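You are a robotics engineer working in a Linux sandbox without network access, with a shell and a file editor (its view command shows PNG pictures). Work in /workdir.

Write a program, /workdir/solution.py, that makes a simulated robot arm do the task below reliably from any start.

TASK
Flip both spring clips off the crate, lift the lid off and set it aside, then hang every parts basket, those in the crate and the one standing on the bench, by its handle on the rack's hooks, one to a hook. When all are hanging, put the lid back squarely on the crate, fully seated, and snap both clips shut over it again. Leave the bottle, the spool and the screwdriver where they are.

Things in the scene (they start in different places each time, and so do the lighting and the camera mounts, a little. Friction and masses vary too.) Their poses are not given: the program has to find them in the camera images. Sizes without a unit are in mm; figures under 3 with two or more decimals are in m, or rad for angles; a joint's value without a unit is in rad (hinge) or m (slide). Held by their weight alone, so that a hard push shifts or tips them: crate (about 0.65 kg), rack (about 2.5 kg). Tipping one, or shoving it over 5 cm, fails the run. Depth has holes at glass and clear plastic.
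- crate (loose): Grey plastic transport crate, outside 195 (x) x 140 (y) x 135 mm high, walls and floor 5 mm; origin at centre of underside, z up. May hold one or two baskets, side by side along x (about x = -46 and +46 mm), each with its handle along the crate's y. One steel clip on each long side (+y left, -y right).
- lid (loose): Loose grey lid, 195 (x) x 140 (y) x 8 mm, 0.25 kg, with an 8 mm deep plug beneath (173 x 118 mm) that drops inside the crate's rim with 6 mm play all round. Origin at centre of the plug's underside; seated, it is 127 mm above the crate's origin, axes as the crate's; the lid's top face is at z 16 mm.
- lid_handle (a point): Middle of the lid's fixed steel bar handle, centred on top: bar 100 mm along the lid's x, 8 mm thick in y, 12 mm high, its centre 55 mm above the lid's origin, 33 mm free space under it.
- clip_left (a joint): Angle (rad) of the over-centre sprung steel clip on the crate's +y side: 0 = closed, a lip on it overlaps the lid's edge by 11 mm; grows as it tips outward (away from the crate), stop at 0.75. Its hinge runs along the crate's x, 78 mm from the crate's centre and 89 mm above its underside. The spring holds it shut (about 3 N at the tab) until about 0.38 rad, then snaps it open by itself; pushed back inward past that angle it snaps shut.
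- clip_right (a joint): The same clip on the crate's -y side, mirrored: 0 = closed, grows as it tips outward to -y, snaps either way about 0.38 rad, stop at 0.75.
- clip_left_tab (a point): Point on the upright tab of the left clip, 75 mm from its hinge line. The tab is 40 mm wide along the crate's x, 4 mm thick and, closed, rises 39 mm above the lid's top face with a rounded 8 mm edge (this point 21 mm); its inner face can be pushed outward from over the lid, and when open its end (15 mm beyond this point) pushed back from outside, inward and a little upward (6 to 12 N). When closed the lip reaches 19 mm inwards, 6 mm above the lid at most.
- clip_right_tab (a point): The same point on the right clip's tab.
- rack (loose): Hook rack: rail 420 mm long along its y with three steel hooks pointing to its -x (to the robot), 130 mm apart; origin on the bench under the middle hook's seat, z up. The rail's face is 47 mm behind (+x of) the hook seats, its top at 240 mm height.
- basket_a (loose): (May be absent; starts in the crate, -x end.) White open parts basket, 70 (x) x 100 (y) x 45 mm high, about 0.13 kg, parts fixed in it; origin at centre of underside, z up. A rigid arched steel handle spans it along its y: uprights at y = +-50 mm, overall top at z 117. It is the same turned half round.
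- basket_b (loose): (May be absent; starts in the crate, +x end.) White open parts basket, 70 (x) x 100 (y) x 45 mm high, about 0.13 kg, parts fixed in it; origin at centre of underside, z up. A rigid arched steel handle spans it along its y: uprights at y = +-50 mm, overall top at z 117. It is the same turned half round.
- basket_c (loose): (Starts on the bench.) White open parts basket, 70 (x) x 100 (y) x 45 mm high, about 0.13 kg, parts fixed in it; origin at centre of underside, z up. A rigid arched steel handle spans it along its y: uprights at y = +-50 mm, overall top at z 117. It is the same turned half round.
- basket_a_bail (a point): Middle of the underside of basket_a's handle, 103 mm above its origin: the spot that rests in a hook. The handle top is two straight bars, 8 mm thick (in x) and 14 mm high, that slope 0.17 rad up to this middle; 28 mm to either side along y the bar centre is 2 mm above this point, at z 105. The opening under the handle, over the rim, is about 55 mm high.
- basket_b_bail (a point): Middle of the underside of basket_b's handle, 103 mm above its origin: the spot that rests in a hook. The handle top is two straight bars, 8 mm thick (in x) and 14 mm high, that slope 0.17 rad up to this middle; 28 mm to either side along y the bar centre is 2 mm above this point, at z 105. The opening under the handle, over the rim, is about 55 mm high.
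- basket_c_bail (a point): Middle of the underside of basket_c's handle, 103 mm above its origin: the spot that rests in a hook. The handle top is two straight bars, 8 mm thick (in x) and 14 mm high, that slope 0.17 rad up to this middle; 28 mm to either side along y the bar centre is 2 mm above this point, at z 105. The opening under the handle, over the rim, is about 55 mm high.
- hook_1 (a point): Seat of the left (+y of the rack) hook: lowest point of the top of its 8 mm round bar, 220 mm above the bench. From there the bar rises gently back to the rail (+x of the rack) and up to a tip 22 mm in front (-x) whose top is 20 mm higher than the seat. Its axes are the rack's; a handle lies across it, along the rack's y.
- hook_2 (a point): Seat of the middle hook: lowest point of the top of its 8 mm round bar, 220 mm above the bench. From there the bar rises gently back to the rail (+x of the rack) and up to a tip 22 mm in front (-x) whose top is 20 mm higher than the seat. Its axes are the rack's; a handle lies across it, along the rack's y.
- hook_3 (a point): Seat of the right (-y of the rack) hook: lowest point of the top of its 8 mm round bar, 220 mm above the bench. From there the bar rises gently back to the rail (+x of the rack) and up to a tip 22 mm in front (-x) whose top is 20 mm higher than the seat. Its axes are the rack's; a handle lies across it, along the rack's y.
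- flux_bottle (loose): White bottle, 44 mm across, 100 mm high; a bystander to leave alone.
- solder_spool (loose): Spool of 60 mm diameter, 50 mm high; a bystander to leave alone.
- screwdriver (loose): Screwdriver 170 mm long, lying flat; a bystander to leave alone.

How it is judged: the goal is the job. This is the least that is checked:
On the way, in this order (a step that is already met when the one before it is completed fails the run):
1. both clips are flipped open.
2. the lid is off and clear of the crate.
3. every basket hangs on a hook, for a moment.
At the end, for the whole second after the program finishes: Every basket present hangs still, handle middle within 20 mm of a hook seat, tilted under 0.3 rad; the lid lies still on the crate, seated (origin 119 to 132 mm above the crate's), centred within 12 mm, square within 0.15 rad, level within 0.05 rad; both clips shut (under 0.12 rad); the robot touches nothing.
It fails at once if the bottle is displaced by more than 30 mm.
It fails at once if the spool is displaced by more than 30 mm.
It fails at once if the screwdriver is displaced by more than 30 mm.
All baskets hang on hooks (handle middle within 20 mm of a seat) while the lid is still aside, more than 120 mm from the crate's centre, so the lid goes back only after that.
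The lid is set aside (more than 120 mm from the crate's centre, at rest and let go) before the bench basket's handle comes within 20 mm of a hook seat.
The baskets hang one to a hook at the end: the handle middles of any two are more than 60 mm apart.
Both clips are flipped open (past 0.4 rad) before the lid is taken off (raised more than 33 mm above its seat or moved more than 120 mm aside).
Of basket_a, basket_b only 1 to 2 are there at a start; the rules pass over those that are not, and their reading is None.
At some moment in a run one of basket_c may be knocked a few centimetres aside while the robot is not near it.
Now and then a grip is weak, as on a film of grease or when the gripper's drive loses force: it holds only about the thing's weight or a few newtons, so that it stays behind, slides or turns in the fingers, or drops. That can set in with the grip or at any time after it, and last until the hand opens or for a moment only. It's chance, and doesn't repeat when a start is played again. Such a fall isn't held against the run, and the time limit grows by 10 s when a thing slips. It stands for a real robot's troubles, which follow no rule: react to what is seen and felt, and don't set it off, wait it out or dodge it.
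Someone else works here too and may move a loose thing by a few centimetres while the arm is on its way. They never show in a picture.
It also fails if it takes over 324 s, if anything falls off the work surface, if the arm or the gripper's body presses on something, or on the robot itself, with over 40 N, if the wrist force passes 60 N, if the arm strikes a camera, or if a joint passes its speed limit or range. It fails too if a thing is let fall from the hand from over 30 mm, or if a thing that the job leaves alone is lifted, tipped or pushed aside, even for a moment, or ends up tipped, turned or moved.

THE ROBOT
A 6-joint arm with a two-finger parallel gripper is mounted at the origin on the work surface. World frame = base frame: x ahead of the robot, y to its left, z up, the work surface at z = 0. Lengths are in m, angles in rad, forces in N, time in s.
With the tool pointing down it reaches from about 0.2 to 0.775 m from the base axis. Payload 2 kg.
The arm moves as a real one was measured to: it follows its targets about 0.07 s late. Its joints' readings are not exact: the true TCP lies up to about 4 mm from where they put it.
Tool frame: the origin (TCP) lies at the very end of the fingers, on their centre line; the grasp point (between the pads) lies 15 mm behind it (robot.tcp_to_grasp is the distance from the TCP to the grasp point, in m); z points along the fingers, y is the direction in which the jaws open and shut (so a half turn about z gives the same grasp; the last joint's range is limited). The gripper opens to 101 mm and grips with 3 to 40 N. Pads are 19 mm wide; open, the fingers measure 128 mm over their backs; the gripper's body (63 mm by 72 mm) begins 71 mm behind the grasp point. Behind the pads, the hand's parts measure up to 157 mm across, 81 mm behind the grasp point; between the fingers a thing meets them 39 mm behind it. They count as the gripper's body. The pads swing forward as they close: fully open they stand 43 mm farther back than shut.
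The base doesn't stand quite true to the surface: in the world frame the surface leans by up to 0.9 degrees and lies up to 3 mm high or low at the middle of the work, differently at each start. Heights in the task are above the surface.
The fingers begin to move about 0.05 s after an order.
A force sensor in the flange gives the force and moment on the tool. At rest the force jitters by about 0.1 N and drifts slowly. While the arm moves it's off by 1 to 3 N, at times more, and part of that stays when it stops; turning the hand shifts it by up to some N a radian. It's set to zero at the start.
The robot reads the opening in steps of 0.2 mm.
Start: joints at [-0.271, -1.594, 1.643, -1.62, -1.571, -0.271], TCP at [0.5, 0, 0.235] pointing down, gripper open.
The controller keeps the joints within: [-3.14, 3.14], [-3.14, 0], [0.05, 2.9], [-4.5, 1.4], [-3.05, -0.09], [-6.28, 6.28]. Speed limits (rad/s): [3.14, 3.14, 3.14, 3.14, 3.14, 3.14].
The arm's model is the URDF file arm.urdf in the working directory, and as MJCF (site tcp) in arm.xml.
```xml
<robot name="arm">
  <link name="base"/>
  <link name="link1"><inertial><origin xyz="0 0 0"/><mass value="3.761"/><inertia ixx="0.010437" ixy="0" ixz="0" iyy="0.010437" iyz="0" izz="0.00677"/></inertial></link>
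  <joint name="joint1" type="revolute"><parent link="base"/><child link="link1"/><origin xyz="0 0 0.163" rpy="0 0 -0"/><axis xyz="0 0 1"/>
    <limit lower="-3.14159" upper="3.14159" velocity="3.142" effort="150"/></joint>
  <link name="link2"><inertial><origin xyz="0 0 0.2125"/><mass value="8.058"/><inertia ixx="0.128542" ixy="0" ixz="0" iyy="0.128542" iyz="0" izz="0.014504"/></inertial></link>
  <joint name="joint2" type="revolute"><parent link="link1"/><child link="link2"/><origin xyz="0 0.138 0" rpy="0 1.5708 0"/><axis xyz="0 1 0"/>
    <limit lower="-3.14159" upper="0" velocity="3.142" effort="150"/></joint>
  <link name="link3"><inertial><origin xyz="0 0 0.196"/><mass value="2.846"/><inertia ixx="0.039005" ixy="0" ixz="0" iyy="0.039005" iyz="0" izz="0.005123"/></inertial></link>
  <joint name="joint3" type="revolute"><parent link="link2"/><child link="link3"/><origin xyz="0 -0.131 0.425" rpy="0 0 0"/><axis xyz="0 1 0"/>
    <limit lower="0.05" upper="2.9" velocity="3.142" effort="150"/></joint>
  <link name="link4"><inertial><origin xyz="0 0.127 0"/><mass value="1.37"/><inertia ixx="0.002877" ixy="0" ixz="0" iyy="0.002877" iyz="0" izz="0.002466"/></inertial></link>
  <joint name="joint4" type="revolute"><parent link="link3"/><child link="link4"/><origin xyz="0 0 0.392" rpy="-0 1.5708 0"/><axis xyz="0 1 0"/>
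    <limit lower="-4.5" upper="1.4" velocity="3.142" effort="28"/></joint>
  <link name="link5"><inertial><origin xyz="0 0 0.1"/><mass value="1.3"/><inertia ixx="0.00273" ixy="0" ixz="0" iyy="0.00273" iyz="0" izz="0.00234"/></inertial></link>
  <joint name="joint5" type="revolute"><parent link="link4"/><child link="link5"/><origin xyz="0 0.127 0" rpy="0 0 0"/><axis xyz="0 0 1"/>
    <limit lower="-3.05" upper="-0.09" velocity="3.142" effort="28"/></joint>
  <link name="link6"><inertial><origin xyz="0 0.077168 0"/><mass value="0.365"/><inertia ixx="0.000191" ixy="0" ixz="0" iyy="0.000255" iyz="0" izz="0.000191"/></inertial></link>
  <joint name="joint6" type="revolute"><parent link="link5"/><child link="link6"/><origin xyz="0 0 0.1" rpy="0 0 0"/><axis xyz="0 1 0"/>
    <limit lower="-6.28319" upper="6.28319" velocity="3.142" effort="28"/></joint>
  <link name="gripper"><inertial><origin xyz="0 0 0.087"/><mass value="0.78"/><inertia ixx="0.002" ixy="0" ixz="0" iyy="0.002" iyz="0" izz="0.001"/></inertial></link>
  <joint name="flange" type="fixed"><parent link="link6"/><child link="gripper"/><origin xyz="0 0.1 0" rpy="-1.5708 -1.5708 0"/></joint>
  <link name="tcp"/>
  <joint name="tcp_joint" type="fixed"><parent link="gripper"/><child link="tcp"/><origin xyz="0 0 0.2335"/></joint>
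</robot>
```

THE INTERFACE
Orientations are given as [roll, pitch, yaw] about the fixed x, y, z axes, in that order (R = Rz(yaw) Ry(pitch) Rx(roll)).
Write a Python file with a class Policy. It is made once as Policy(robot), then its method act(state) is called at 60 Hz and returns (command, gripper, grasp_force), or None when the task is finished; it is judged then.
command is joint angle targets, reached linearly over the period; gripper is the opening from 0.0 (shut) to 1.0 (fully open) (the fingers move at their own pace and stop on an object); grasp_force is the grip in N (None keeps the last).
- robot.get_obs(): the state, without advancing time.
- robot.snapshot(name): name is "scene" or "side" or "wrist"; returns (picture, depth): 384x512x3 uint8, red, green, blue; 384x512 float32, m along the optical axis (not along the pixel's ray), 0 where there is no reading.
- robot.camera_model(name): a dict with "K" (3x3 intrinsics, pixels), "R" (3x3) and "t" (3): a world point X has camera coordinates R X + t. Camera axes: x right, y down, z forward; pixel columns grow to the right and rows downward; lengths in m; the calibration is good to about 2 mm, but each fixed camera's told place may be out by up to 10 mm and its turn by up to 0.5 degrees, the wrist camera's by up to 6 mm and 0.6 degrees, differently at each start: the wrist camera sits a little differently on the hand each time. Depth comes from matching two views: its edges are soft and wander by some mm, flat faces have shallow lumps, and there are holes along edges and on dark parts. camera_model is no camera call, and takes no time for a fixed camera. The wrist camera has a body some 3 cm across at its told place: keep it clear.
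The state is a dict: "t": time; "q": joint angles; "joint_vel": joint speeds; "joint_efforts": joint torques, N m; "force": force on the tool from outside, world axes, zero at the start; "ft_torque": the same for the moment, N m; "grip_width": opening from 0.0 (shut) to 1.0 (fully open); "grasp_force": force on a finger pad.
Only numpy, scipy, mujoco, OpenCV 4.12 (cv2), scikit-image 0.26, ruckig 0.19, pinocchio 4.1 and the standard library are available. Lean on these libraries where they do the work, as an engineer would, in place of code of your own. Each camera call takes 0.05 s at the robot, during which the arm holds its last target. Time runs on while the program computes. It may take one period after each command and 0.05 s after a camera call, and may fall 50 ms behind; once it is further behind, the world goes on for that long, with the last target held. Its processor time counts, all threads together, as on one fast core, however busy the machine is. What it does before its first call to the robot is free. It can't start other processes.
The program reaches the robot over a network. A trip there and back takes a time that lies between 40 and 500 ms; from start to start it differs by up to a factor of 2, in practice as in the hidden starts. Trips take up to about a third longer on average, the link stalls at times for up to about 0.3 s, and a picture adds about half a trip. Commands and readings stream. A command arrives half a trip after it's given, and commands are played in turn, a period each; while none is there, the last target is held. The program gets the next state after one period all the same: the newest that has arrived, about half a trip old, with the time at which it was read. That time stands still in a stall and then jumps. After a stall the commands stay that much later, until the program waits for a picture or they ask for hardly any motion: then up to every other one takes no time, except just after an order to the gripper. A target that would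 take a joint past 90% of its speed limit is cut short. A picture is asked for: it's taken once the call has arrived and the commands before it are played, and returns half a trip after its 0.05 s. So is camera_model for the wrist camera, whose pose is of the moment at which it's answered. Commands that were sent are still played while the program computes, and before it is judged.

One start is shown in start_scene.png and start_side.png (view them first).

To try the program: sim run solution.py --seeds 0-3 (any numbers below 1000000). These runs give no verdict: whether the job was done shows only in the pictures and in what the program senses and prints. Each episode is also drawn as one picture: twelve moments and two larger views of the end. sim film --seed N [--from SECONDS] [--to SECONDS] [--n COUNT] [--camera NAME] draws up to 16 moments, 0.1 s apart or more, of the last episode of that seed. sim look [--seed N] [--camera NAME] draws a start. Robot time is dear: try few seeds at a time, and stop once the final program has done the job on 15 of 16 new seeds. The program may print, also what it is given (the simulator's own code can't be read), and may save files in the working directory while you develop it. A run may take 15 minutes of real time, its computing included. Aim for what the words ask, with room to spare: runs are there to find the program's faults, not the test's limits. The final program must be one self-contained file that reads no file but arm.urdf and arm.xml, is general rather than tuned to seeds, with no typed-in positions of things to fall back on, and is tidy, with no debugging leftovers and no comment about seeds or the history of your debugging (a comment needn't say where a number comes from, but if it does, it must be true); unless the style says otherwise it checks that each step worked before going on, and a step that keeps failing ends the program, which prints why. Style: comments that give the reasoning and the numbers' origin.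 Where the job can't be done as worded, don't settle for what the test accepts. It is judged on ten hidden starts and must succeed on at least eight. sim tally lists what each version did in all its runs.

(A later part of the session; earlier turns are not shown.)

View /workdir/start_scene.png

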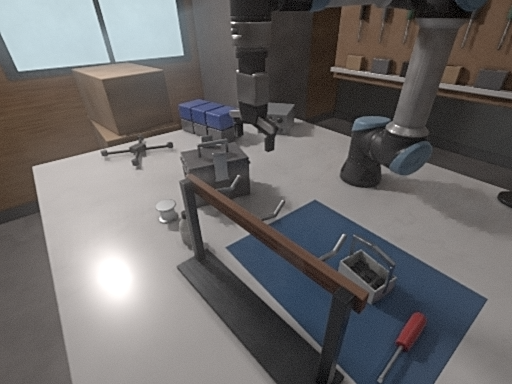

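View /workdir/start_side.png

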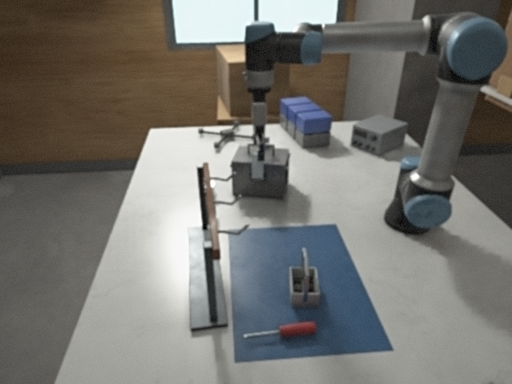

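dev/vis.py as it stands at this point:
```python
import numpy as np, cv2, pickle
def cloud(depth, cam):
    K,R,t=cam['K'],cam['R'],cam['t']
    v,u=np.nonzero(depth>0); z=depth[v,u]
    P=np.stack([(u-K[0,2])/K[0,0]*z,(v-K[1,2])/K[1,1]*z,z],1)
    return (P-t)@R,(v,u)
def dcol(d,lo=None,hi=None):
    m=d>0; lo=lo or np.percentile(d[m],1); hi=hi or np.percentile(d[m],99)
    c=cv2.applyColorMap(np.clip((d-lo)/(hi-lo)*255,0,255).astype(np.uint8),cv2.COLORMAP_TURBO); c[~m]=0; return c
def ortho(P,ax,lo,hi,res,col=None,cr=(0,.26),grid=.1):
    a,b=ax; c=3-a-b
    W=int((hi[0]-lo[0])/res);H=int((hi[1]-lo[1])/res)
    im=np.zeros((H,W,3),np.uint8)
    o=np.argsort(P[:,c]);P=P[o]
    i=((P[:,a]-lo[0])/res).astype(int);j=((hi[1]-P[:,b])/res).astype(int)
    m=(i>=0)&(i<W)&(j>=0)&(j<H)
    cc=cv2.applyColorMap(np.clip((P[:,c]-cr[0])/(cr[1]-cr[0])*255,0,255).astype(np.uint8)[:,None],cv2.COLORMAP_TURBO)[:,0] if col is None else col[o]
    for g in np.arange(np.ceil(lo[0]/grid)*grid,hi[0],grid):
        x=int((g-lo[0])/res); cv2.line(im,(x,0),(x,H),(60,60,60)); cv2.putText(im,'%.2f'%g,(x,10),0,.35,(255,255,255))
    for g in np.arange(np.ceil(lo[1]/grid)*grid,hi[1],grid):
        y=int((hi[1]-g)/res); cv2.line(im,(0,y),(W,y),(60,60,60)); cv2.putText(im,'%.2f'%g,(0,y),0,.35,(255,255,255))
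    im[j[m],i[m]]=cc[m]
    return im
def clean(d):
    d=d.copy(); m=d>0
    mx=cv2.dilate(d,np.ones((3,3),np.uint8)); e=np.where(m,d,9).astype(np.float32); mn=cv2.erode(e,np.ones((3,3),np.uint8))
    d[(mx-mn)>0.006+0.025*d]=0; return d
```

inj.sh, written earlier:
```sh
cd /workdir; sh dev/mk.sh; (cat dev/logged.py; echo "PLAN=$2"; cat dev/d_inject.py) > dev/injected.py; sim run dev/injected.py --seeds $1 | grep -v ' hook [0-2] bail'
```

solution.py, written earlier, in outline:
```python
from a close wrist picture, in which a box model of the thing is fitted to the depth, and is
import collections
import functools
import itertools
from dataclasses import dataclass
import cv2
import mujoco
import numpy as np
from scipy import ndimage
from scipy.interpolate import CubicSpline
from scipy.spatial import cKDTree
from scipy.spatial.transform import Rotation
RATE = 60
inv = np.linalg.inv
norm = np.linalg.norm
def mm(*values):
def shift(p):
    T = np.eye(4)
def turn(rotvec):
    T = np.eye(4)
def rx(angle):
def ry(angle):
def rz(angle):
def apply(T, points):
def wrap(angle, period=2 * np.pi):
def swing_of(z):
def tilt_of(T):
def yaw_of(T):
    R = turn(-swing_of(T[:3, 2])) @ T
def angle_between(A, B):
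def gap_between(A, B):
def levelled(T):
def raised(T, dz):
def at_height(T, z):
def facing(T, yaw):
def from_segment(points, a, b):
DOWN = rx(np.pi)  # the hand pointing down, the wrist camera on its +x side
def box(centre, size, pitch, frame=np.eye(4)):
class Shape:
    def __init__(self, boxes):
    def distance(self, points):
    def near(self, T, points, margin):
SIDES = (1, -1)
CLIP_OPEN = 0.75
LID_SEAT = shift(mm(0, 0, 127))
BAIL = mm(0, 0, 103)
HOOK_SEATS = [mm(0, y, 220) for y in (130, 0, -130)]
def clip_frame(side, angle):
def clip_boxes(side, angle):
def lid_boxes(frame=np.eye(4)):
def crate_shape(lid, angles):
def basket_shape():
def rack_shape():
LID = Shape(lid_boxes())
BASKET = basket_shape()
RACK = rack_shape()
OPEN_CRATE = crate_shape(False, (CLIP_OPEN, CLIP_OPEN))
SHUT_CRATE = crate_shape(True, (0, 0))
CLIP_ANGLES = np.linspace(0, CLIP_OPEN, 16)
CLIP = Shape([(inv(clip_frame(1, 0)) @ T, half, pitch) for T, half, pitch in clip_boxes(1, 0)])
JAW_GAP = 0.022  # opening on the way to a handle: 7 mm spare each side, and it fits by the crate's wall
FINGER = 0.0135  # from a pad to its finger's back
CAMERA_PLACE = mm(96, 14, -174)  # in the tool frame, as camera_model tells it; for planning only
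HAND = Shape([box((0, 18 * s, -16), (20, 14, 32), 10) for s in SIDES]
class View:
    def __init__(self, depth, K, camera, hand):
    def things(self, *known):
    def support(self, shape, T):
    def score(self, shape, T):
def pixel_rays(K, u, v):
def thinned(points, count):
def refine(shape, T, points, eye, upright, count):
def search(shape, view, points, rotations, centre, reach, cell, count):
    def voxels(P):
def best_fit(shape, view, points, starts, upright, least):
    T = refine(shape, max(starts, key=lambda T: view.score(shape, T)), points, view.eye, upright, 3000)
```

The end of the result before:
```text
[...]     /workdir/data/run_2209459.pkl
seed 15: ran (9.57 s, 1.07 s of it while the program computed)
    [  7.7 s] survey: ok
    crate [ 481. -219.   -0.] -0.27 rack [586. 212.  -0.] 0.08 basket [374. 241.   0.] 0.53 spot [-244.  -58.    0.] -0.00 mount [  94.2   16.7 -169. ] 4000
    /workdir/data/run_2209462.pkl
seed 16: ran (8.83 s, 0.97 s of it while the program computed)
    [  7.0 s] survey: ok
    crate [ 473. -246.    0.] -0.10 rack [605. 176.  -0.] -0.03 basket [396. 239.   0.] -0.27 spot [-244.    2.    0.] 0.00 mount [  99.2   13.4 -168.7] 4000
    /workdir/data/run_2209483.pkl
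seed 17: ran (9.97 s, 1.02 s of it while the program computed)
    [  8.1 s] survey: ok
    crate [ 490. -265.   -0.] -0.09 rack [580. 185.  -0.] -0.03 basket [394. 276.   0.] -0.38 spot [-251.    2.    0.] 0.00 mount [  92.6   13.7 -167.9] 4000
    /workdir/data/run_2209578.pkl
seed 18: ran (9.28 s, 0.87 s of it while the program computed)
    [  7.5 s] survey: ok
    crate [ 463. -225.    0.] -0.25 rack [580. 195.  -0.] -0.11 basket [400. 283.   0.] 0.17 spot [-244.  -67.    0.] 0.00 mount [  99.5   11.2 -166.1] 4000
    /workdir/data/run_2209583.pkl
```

```bash
cd /workdir; cat > dev/t2.py <<'E'
import sys,glob,pickle; sys.path[:0]=['.','dev']
from solution import *
from vis import ortho
A=Arm();ims=[]
for f in sorted(glob.glob('data/run_*')):
    D=pickle.load(open(f,'rb'));S=D['shots'];w=[s for s in S if s['n']=='wrist'];s=w[-1]
    B,e=fit_bench([(View(x['d'].astype(np.float32)/1e4,s['K'],A.in_base(x['q'])@s['mount'],A.in_base(x['q'])).points,A.in_base(x['q'])) for x in w])
    zs=[]
    for x in S[1:3]:
        c=x['cam'];T=shift(c['t']);T[:3,:3]=c['R'];P=View(x['d'].astype(np.float32)/1e4,c['K'],inv(T),np.eye(4)).points
        zs.append(np.median(P[norm(P-[.45,0,0],axis=1)<.08,2]))
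    print(np.round(s['mount'][:3,3]*1e3,1),'bench z %.1f'%(apply(B,np.array([.45,0,0]))[2]*1e3),np.round(np.array(zs)*1e3,1),np.round(Rotation.from_matrix(e[:3,:3]).as_rotvec(),4))
    ims.append(ortho(np.vstack([D['ground'],D['clutter']]),(0,1),(-.1,-.8),(.9,.7),.003))
cv2.imwrite('pics/m.png',np.vstack([np.hstack(ims[:5]),np.hstack(ims[5:10])]))
E
python dev/t2.py
```

View /workdir/pics/m.png

```text
[  95.6   12.3 -167.6] bench z -3.3 [-4.7  0.9] [-0.005   0.0008  0.    ]
[ 101.4   10.4 -172.4] bench z -1.7 [-1.9  0.3] [ 0.0079 -0.0003  0.    ]
[  94.1   12.9 -168.9] bench z 1.4 [-3.3  3.3] [-0.0047 -0.0007  0.    ]
[ 100.2   16.  -172.2] bench z 1.5 [1.2 1.6] [-0.0063 -0.0021  0.    ]
[  95.7    9.1 -167.8] bench z 1.2 [1.9 4.6] [ 0.0041 -0.0077  0.    ]
[  98.3   10.8 -168.7] bench z 1.4 [-4.  -1.8] [-0.0049 -0.0035  0.    ]
[  95.4   17.4 -168.3] bench z -1.8 [-11.9  -4. ] [-0.0042  0.0072  0.    ]
[  99.4   13.  -168.6] bench z 4.1 [-7.8  2.5] [0.0024 0.0009 0.    ]
[  92.2   13.  -168.2] bench z 2.2 [2.7 7.8] [ 0.0043 -0.0023  0.    ]
[  99.2   11.1 -166.2] bench z 0.3 [-5.8 -3.6] [ 0.0006 -0.0018  0.    ]
```

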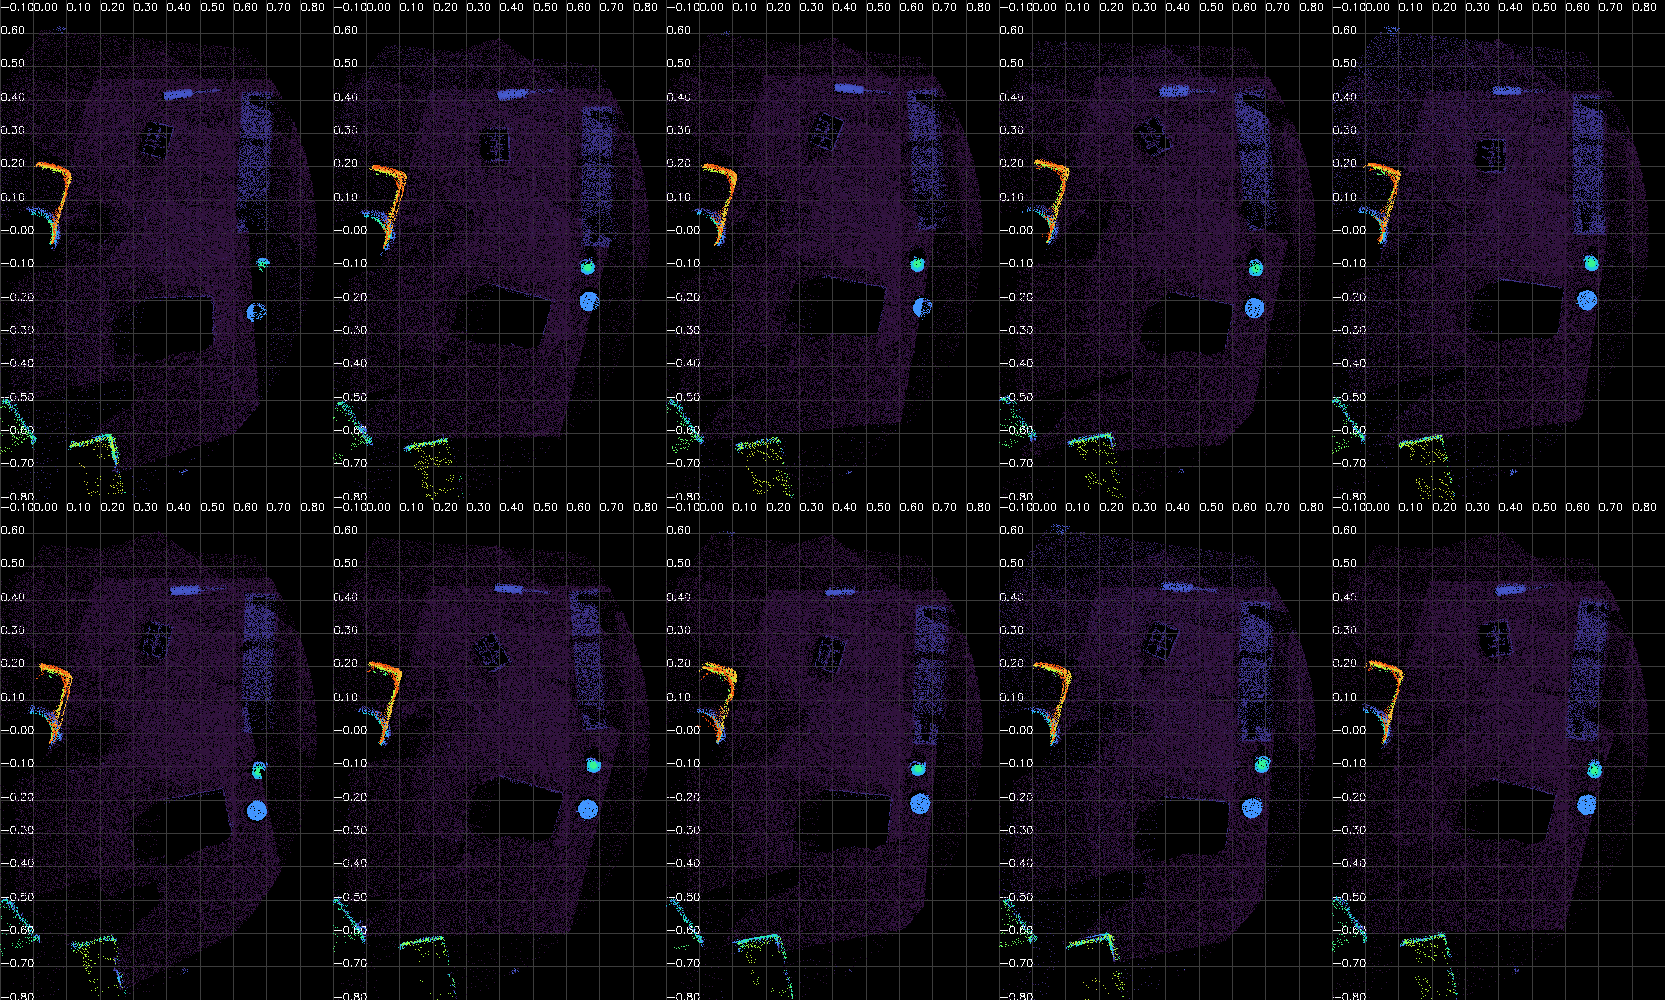

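```bash
cd /workdir; rm data/run_*; sed -i 's/CAMERA_PLACE = mm(96, 14, -174)  # .*/CAMERA_PLACE = mm(97, 13, -170)  # in the tool frame, to a few mm; for planning only/' dev/a_percep.py
sh dev/inj.sh 11 '["name==\"lid\" and d>.085","\"bench\" in name and rx>-.04 and z>.13","\"crate\" in name and cy>.10","\"crate\" in name and rx>-.015 and ry>-.2 and z>.13","name==\"lid\" and hung>1 and d<.14"]'
sh dev/inj.sh 15 '["name==\"lid\" and d>.15","\"bench\" in name and rx>-.03 and z>.13","\"crate\" in name and z>.12", "\"crate\" in name and cy>.025","\"crate\" in name and hung==2 and cy>.13"]'
```

```text
seed 11: ran (83.03 s, 8.9 s of it while the program computed)
  peaks (forces smoothed over 0.04 s; joint_speed as a share of its limit): {'wrist_N': 4.14, 'joint_speed': 0.63}; upsets: ['basket_c knocked at 26.5 s']
  printed:
    [  7.6 s] survey: ok
    [ 18.4 s] open the clips: ok
    [ 25.0 s] >>> INJECT name=="lid" and d>.085
    [ 25.9 s] set the lid aside: the lid slipped out of the fingers
    [ 28.1 s] the lid lies awkwardly (tilt 1.22 rad): standing it up
    [ 37.6 s]    load slid 1.9 turned 0.010
    [ 49.8 s] set the lid aside: ok
    [ 51.1 s] look into the crate: ok
    [ 63.6 s] >>> INJECT "bench" in name and rx>-.04 and z>.13
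    [ 65.1 s] hang the bench basket: the bench basket slipped out of the fingers
    [ 69.1 s] the bench basket lies awkwardly (tilt 1.14 rad): standing it up
    [ 69.1 s] hang the bench basket: no way to get hold of the bench basket
    [ 71.4 s] the bench basket lies awkwardly (tilt 1.14 rad): standing it up
    [ 71.4 s] hang the bench basket: no way to get hold of the bench basket
    [ 74.0 s] the bench basket lies awkwardly (tilt 1.14 rad): standing it up
    [ 74.0 s] hang the bench basket: no way to get hold of the bench basket
    [ 76.5 s] the bench basket lies awkwardly (tilt 1.13 rad): standing it up
    [ 76.5 s] hang the bench basket: no way to get hold of the bench basket
    [ 79.1 s] the bench basket lies awkwardly (tilt 1.14 rad): standing it up
    [ 79.1 s] hang the bench basket: no way to get hold of the bench basket
    [ 81.2 s] the bench basket lies awkwardly (tilt 1.14 rad): standing it up
    [ 81.2 s] hang the bench basket: no way to get hold of the bench basket
    [ 81.2 s] giving up: could not hang the bench basket in 7 tries
    /workdir/data/run_2210923.pkl
seed 11 drawn, picture: /workdir/pics/film_19_11.png
1 run
seed 15: ran (75.52 s, 9.3 s of it while the program computed)
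  peaks (forces smoothed over 0.04 s; joint_speed as a share of its limit): {'wrist_N': 3.69, 'joint_speed': 0.63}; upsets: ['basket_c knocked at 27.8 s']
  printed:
    [  7.6 s] survey: ok
    [ 18.4 s] open the clips: ok
    [ 24.8 s] >>> INJECT name=="lid" and d>.15
    [ 25.6 s] set the lid aside: the lid slipped out of the fingers
    [ 29.4 s] set the lid aside: ok
    [ 30.6 s] look into the crate: ok
    [ 43.8 s] >>> INJECT "bench" in name and rx>-.03 and z>.13
    [ 44.9 s] hang the bench basket: the bench basket slipped out of the fingers
    [ 47.4 s] hang the bench basket: ok
    [ 56.0 s] >>> INJECT "crate" in name and z>.12
    [ 57.2 s] hang the first crate basket: the first crate basket slipped out of the fingers
    [ 61.1 s] the first crate basket lies awkwardly (tilt 1.25 rad): standing it up
    [ 61.1 s] hang the first crate basket: no way to get hold of the first crate basket
    [ 63.4 s] the first crate basket lies awkwardly (tilt 1.25 rad): standing it up
    [ 63.4 s] hang the first crate basket: no way to get hold of the first crate basket
    [ 66.2 s] the first crate basket lies awkwardly (tilt 1.25 rad): standing it up
    [ 66.2 s] hang the first crate basket: no way to get hold of the first crate basket
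    [ 68.9 s] the first crate basket lies awkwardly (tilt 1.25 rad): standing it up
    [ 68.9 s] hang the first crate basket: no way to get hold of the first crate basket
    [ 71.4 s] the first crate basket lies awkwardly (tilt 1.25 rad): standing it up
    [ 71.4 s] hang the first crate basket: no way to get hold of the first crate basket
    [ 73.8 s] the first crate basket lies awkwardly (tilt 1.25 rad): standing it up
    [ 73.8 s] hang the first crate basket: no way to get hold of the first crate basket
    [ 73.8 s] giving up: could not hang the first crate basket in 7 tries
    /workdir/data/run_2211977.pkl
seed 15 drawn, picture: /workdir/pics/film_20_15.png
1 run
```

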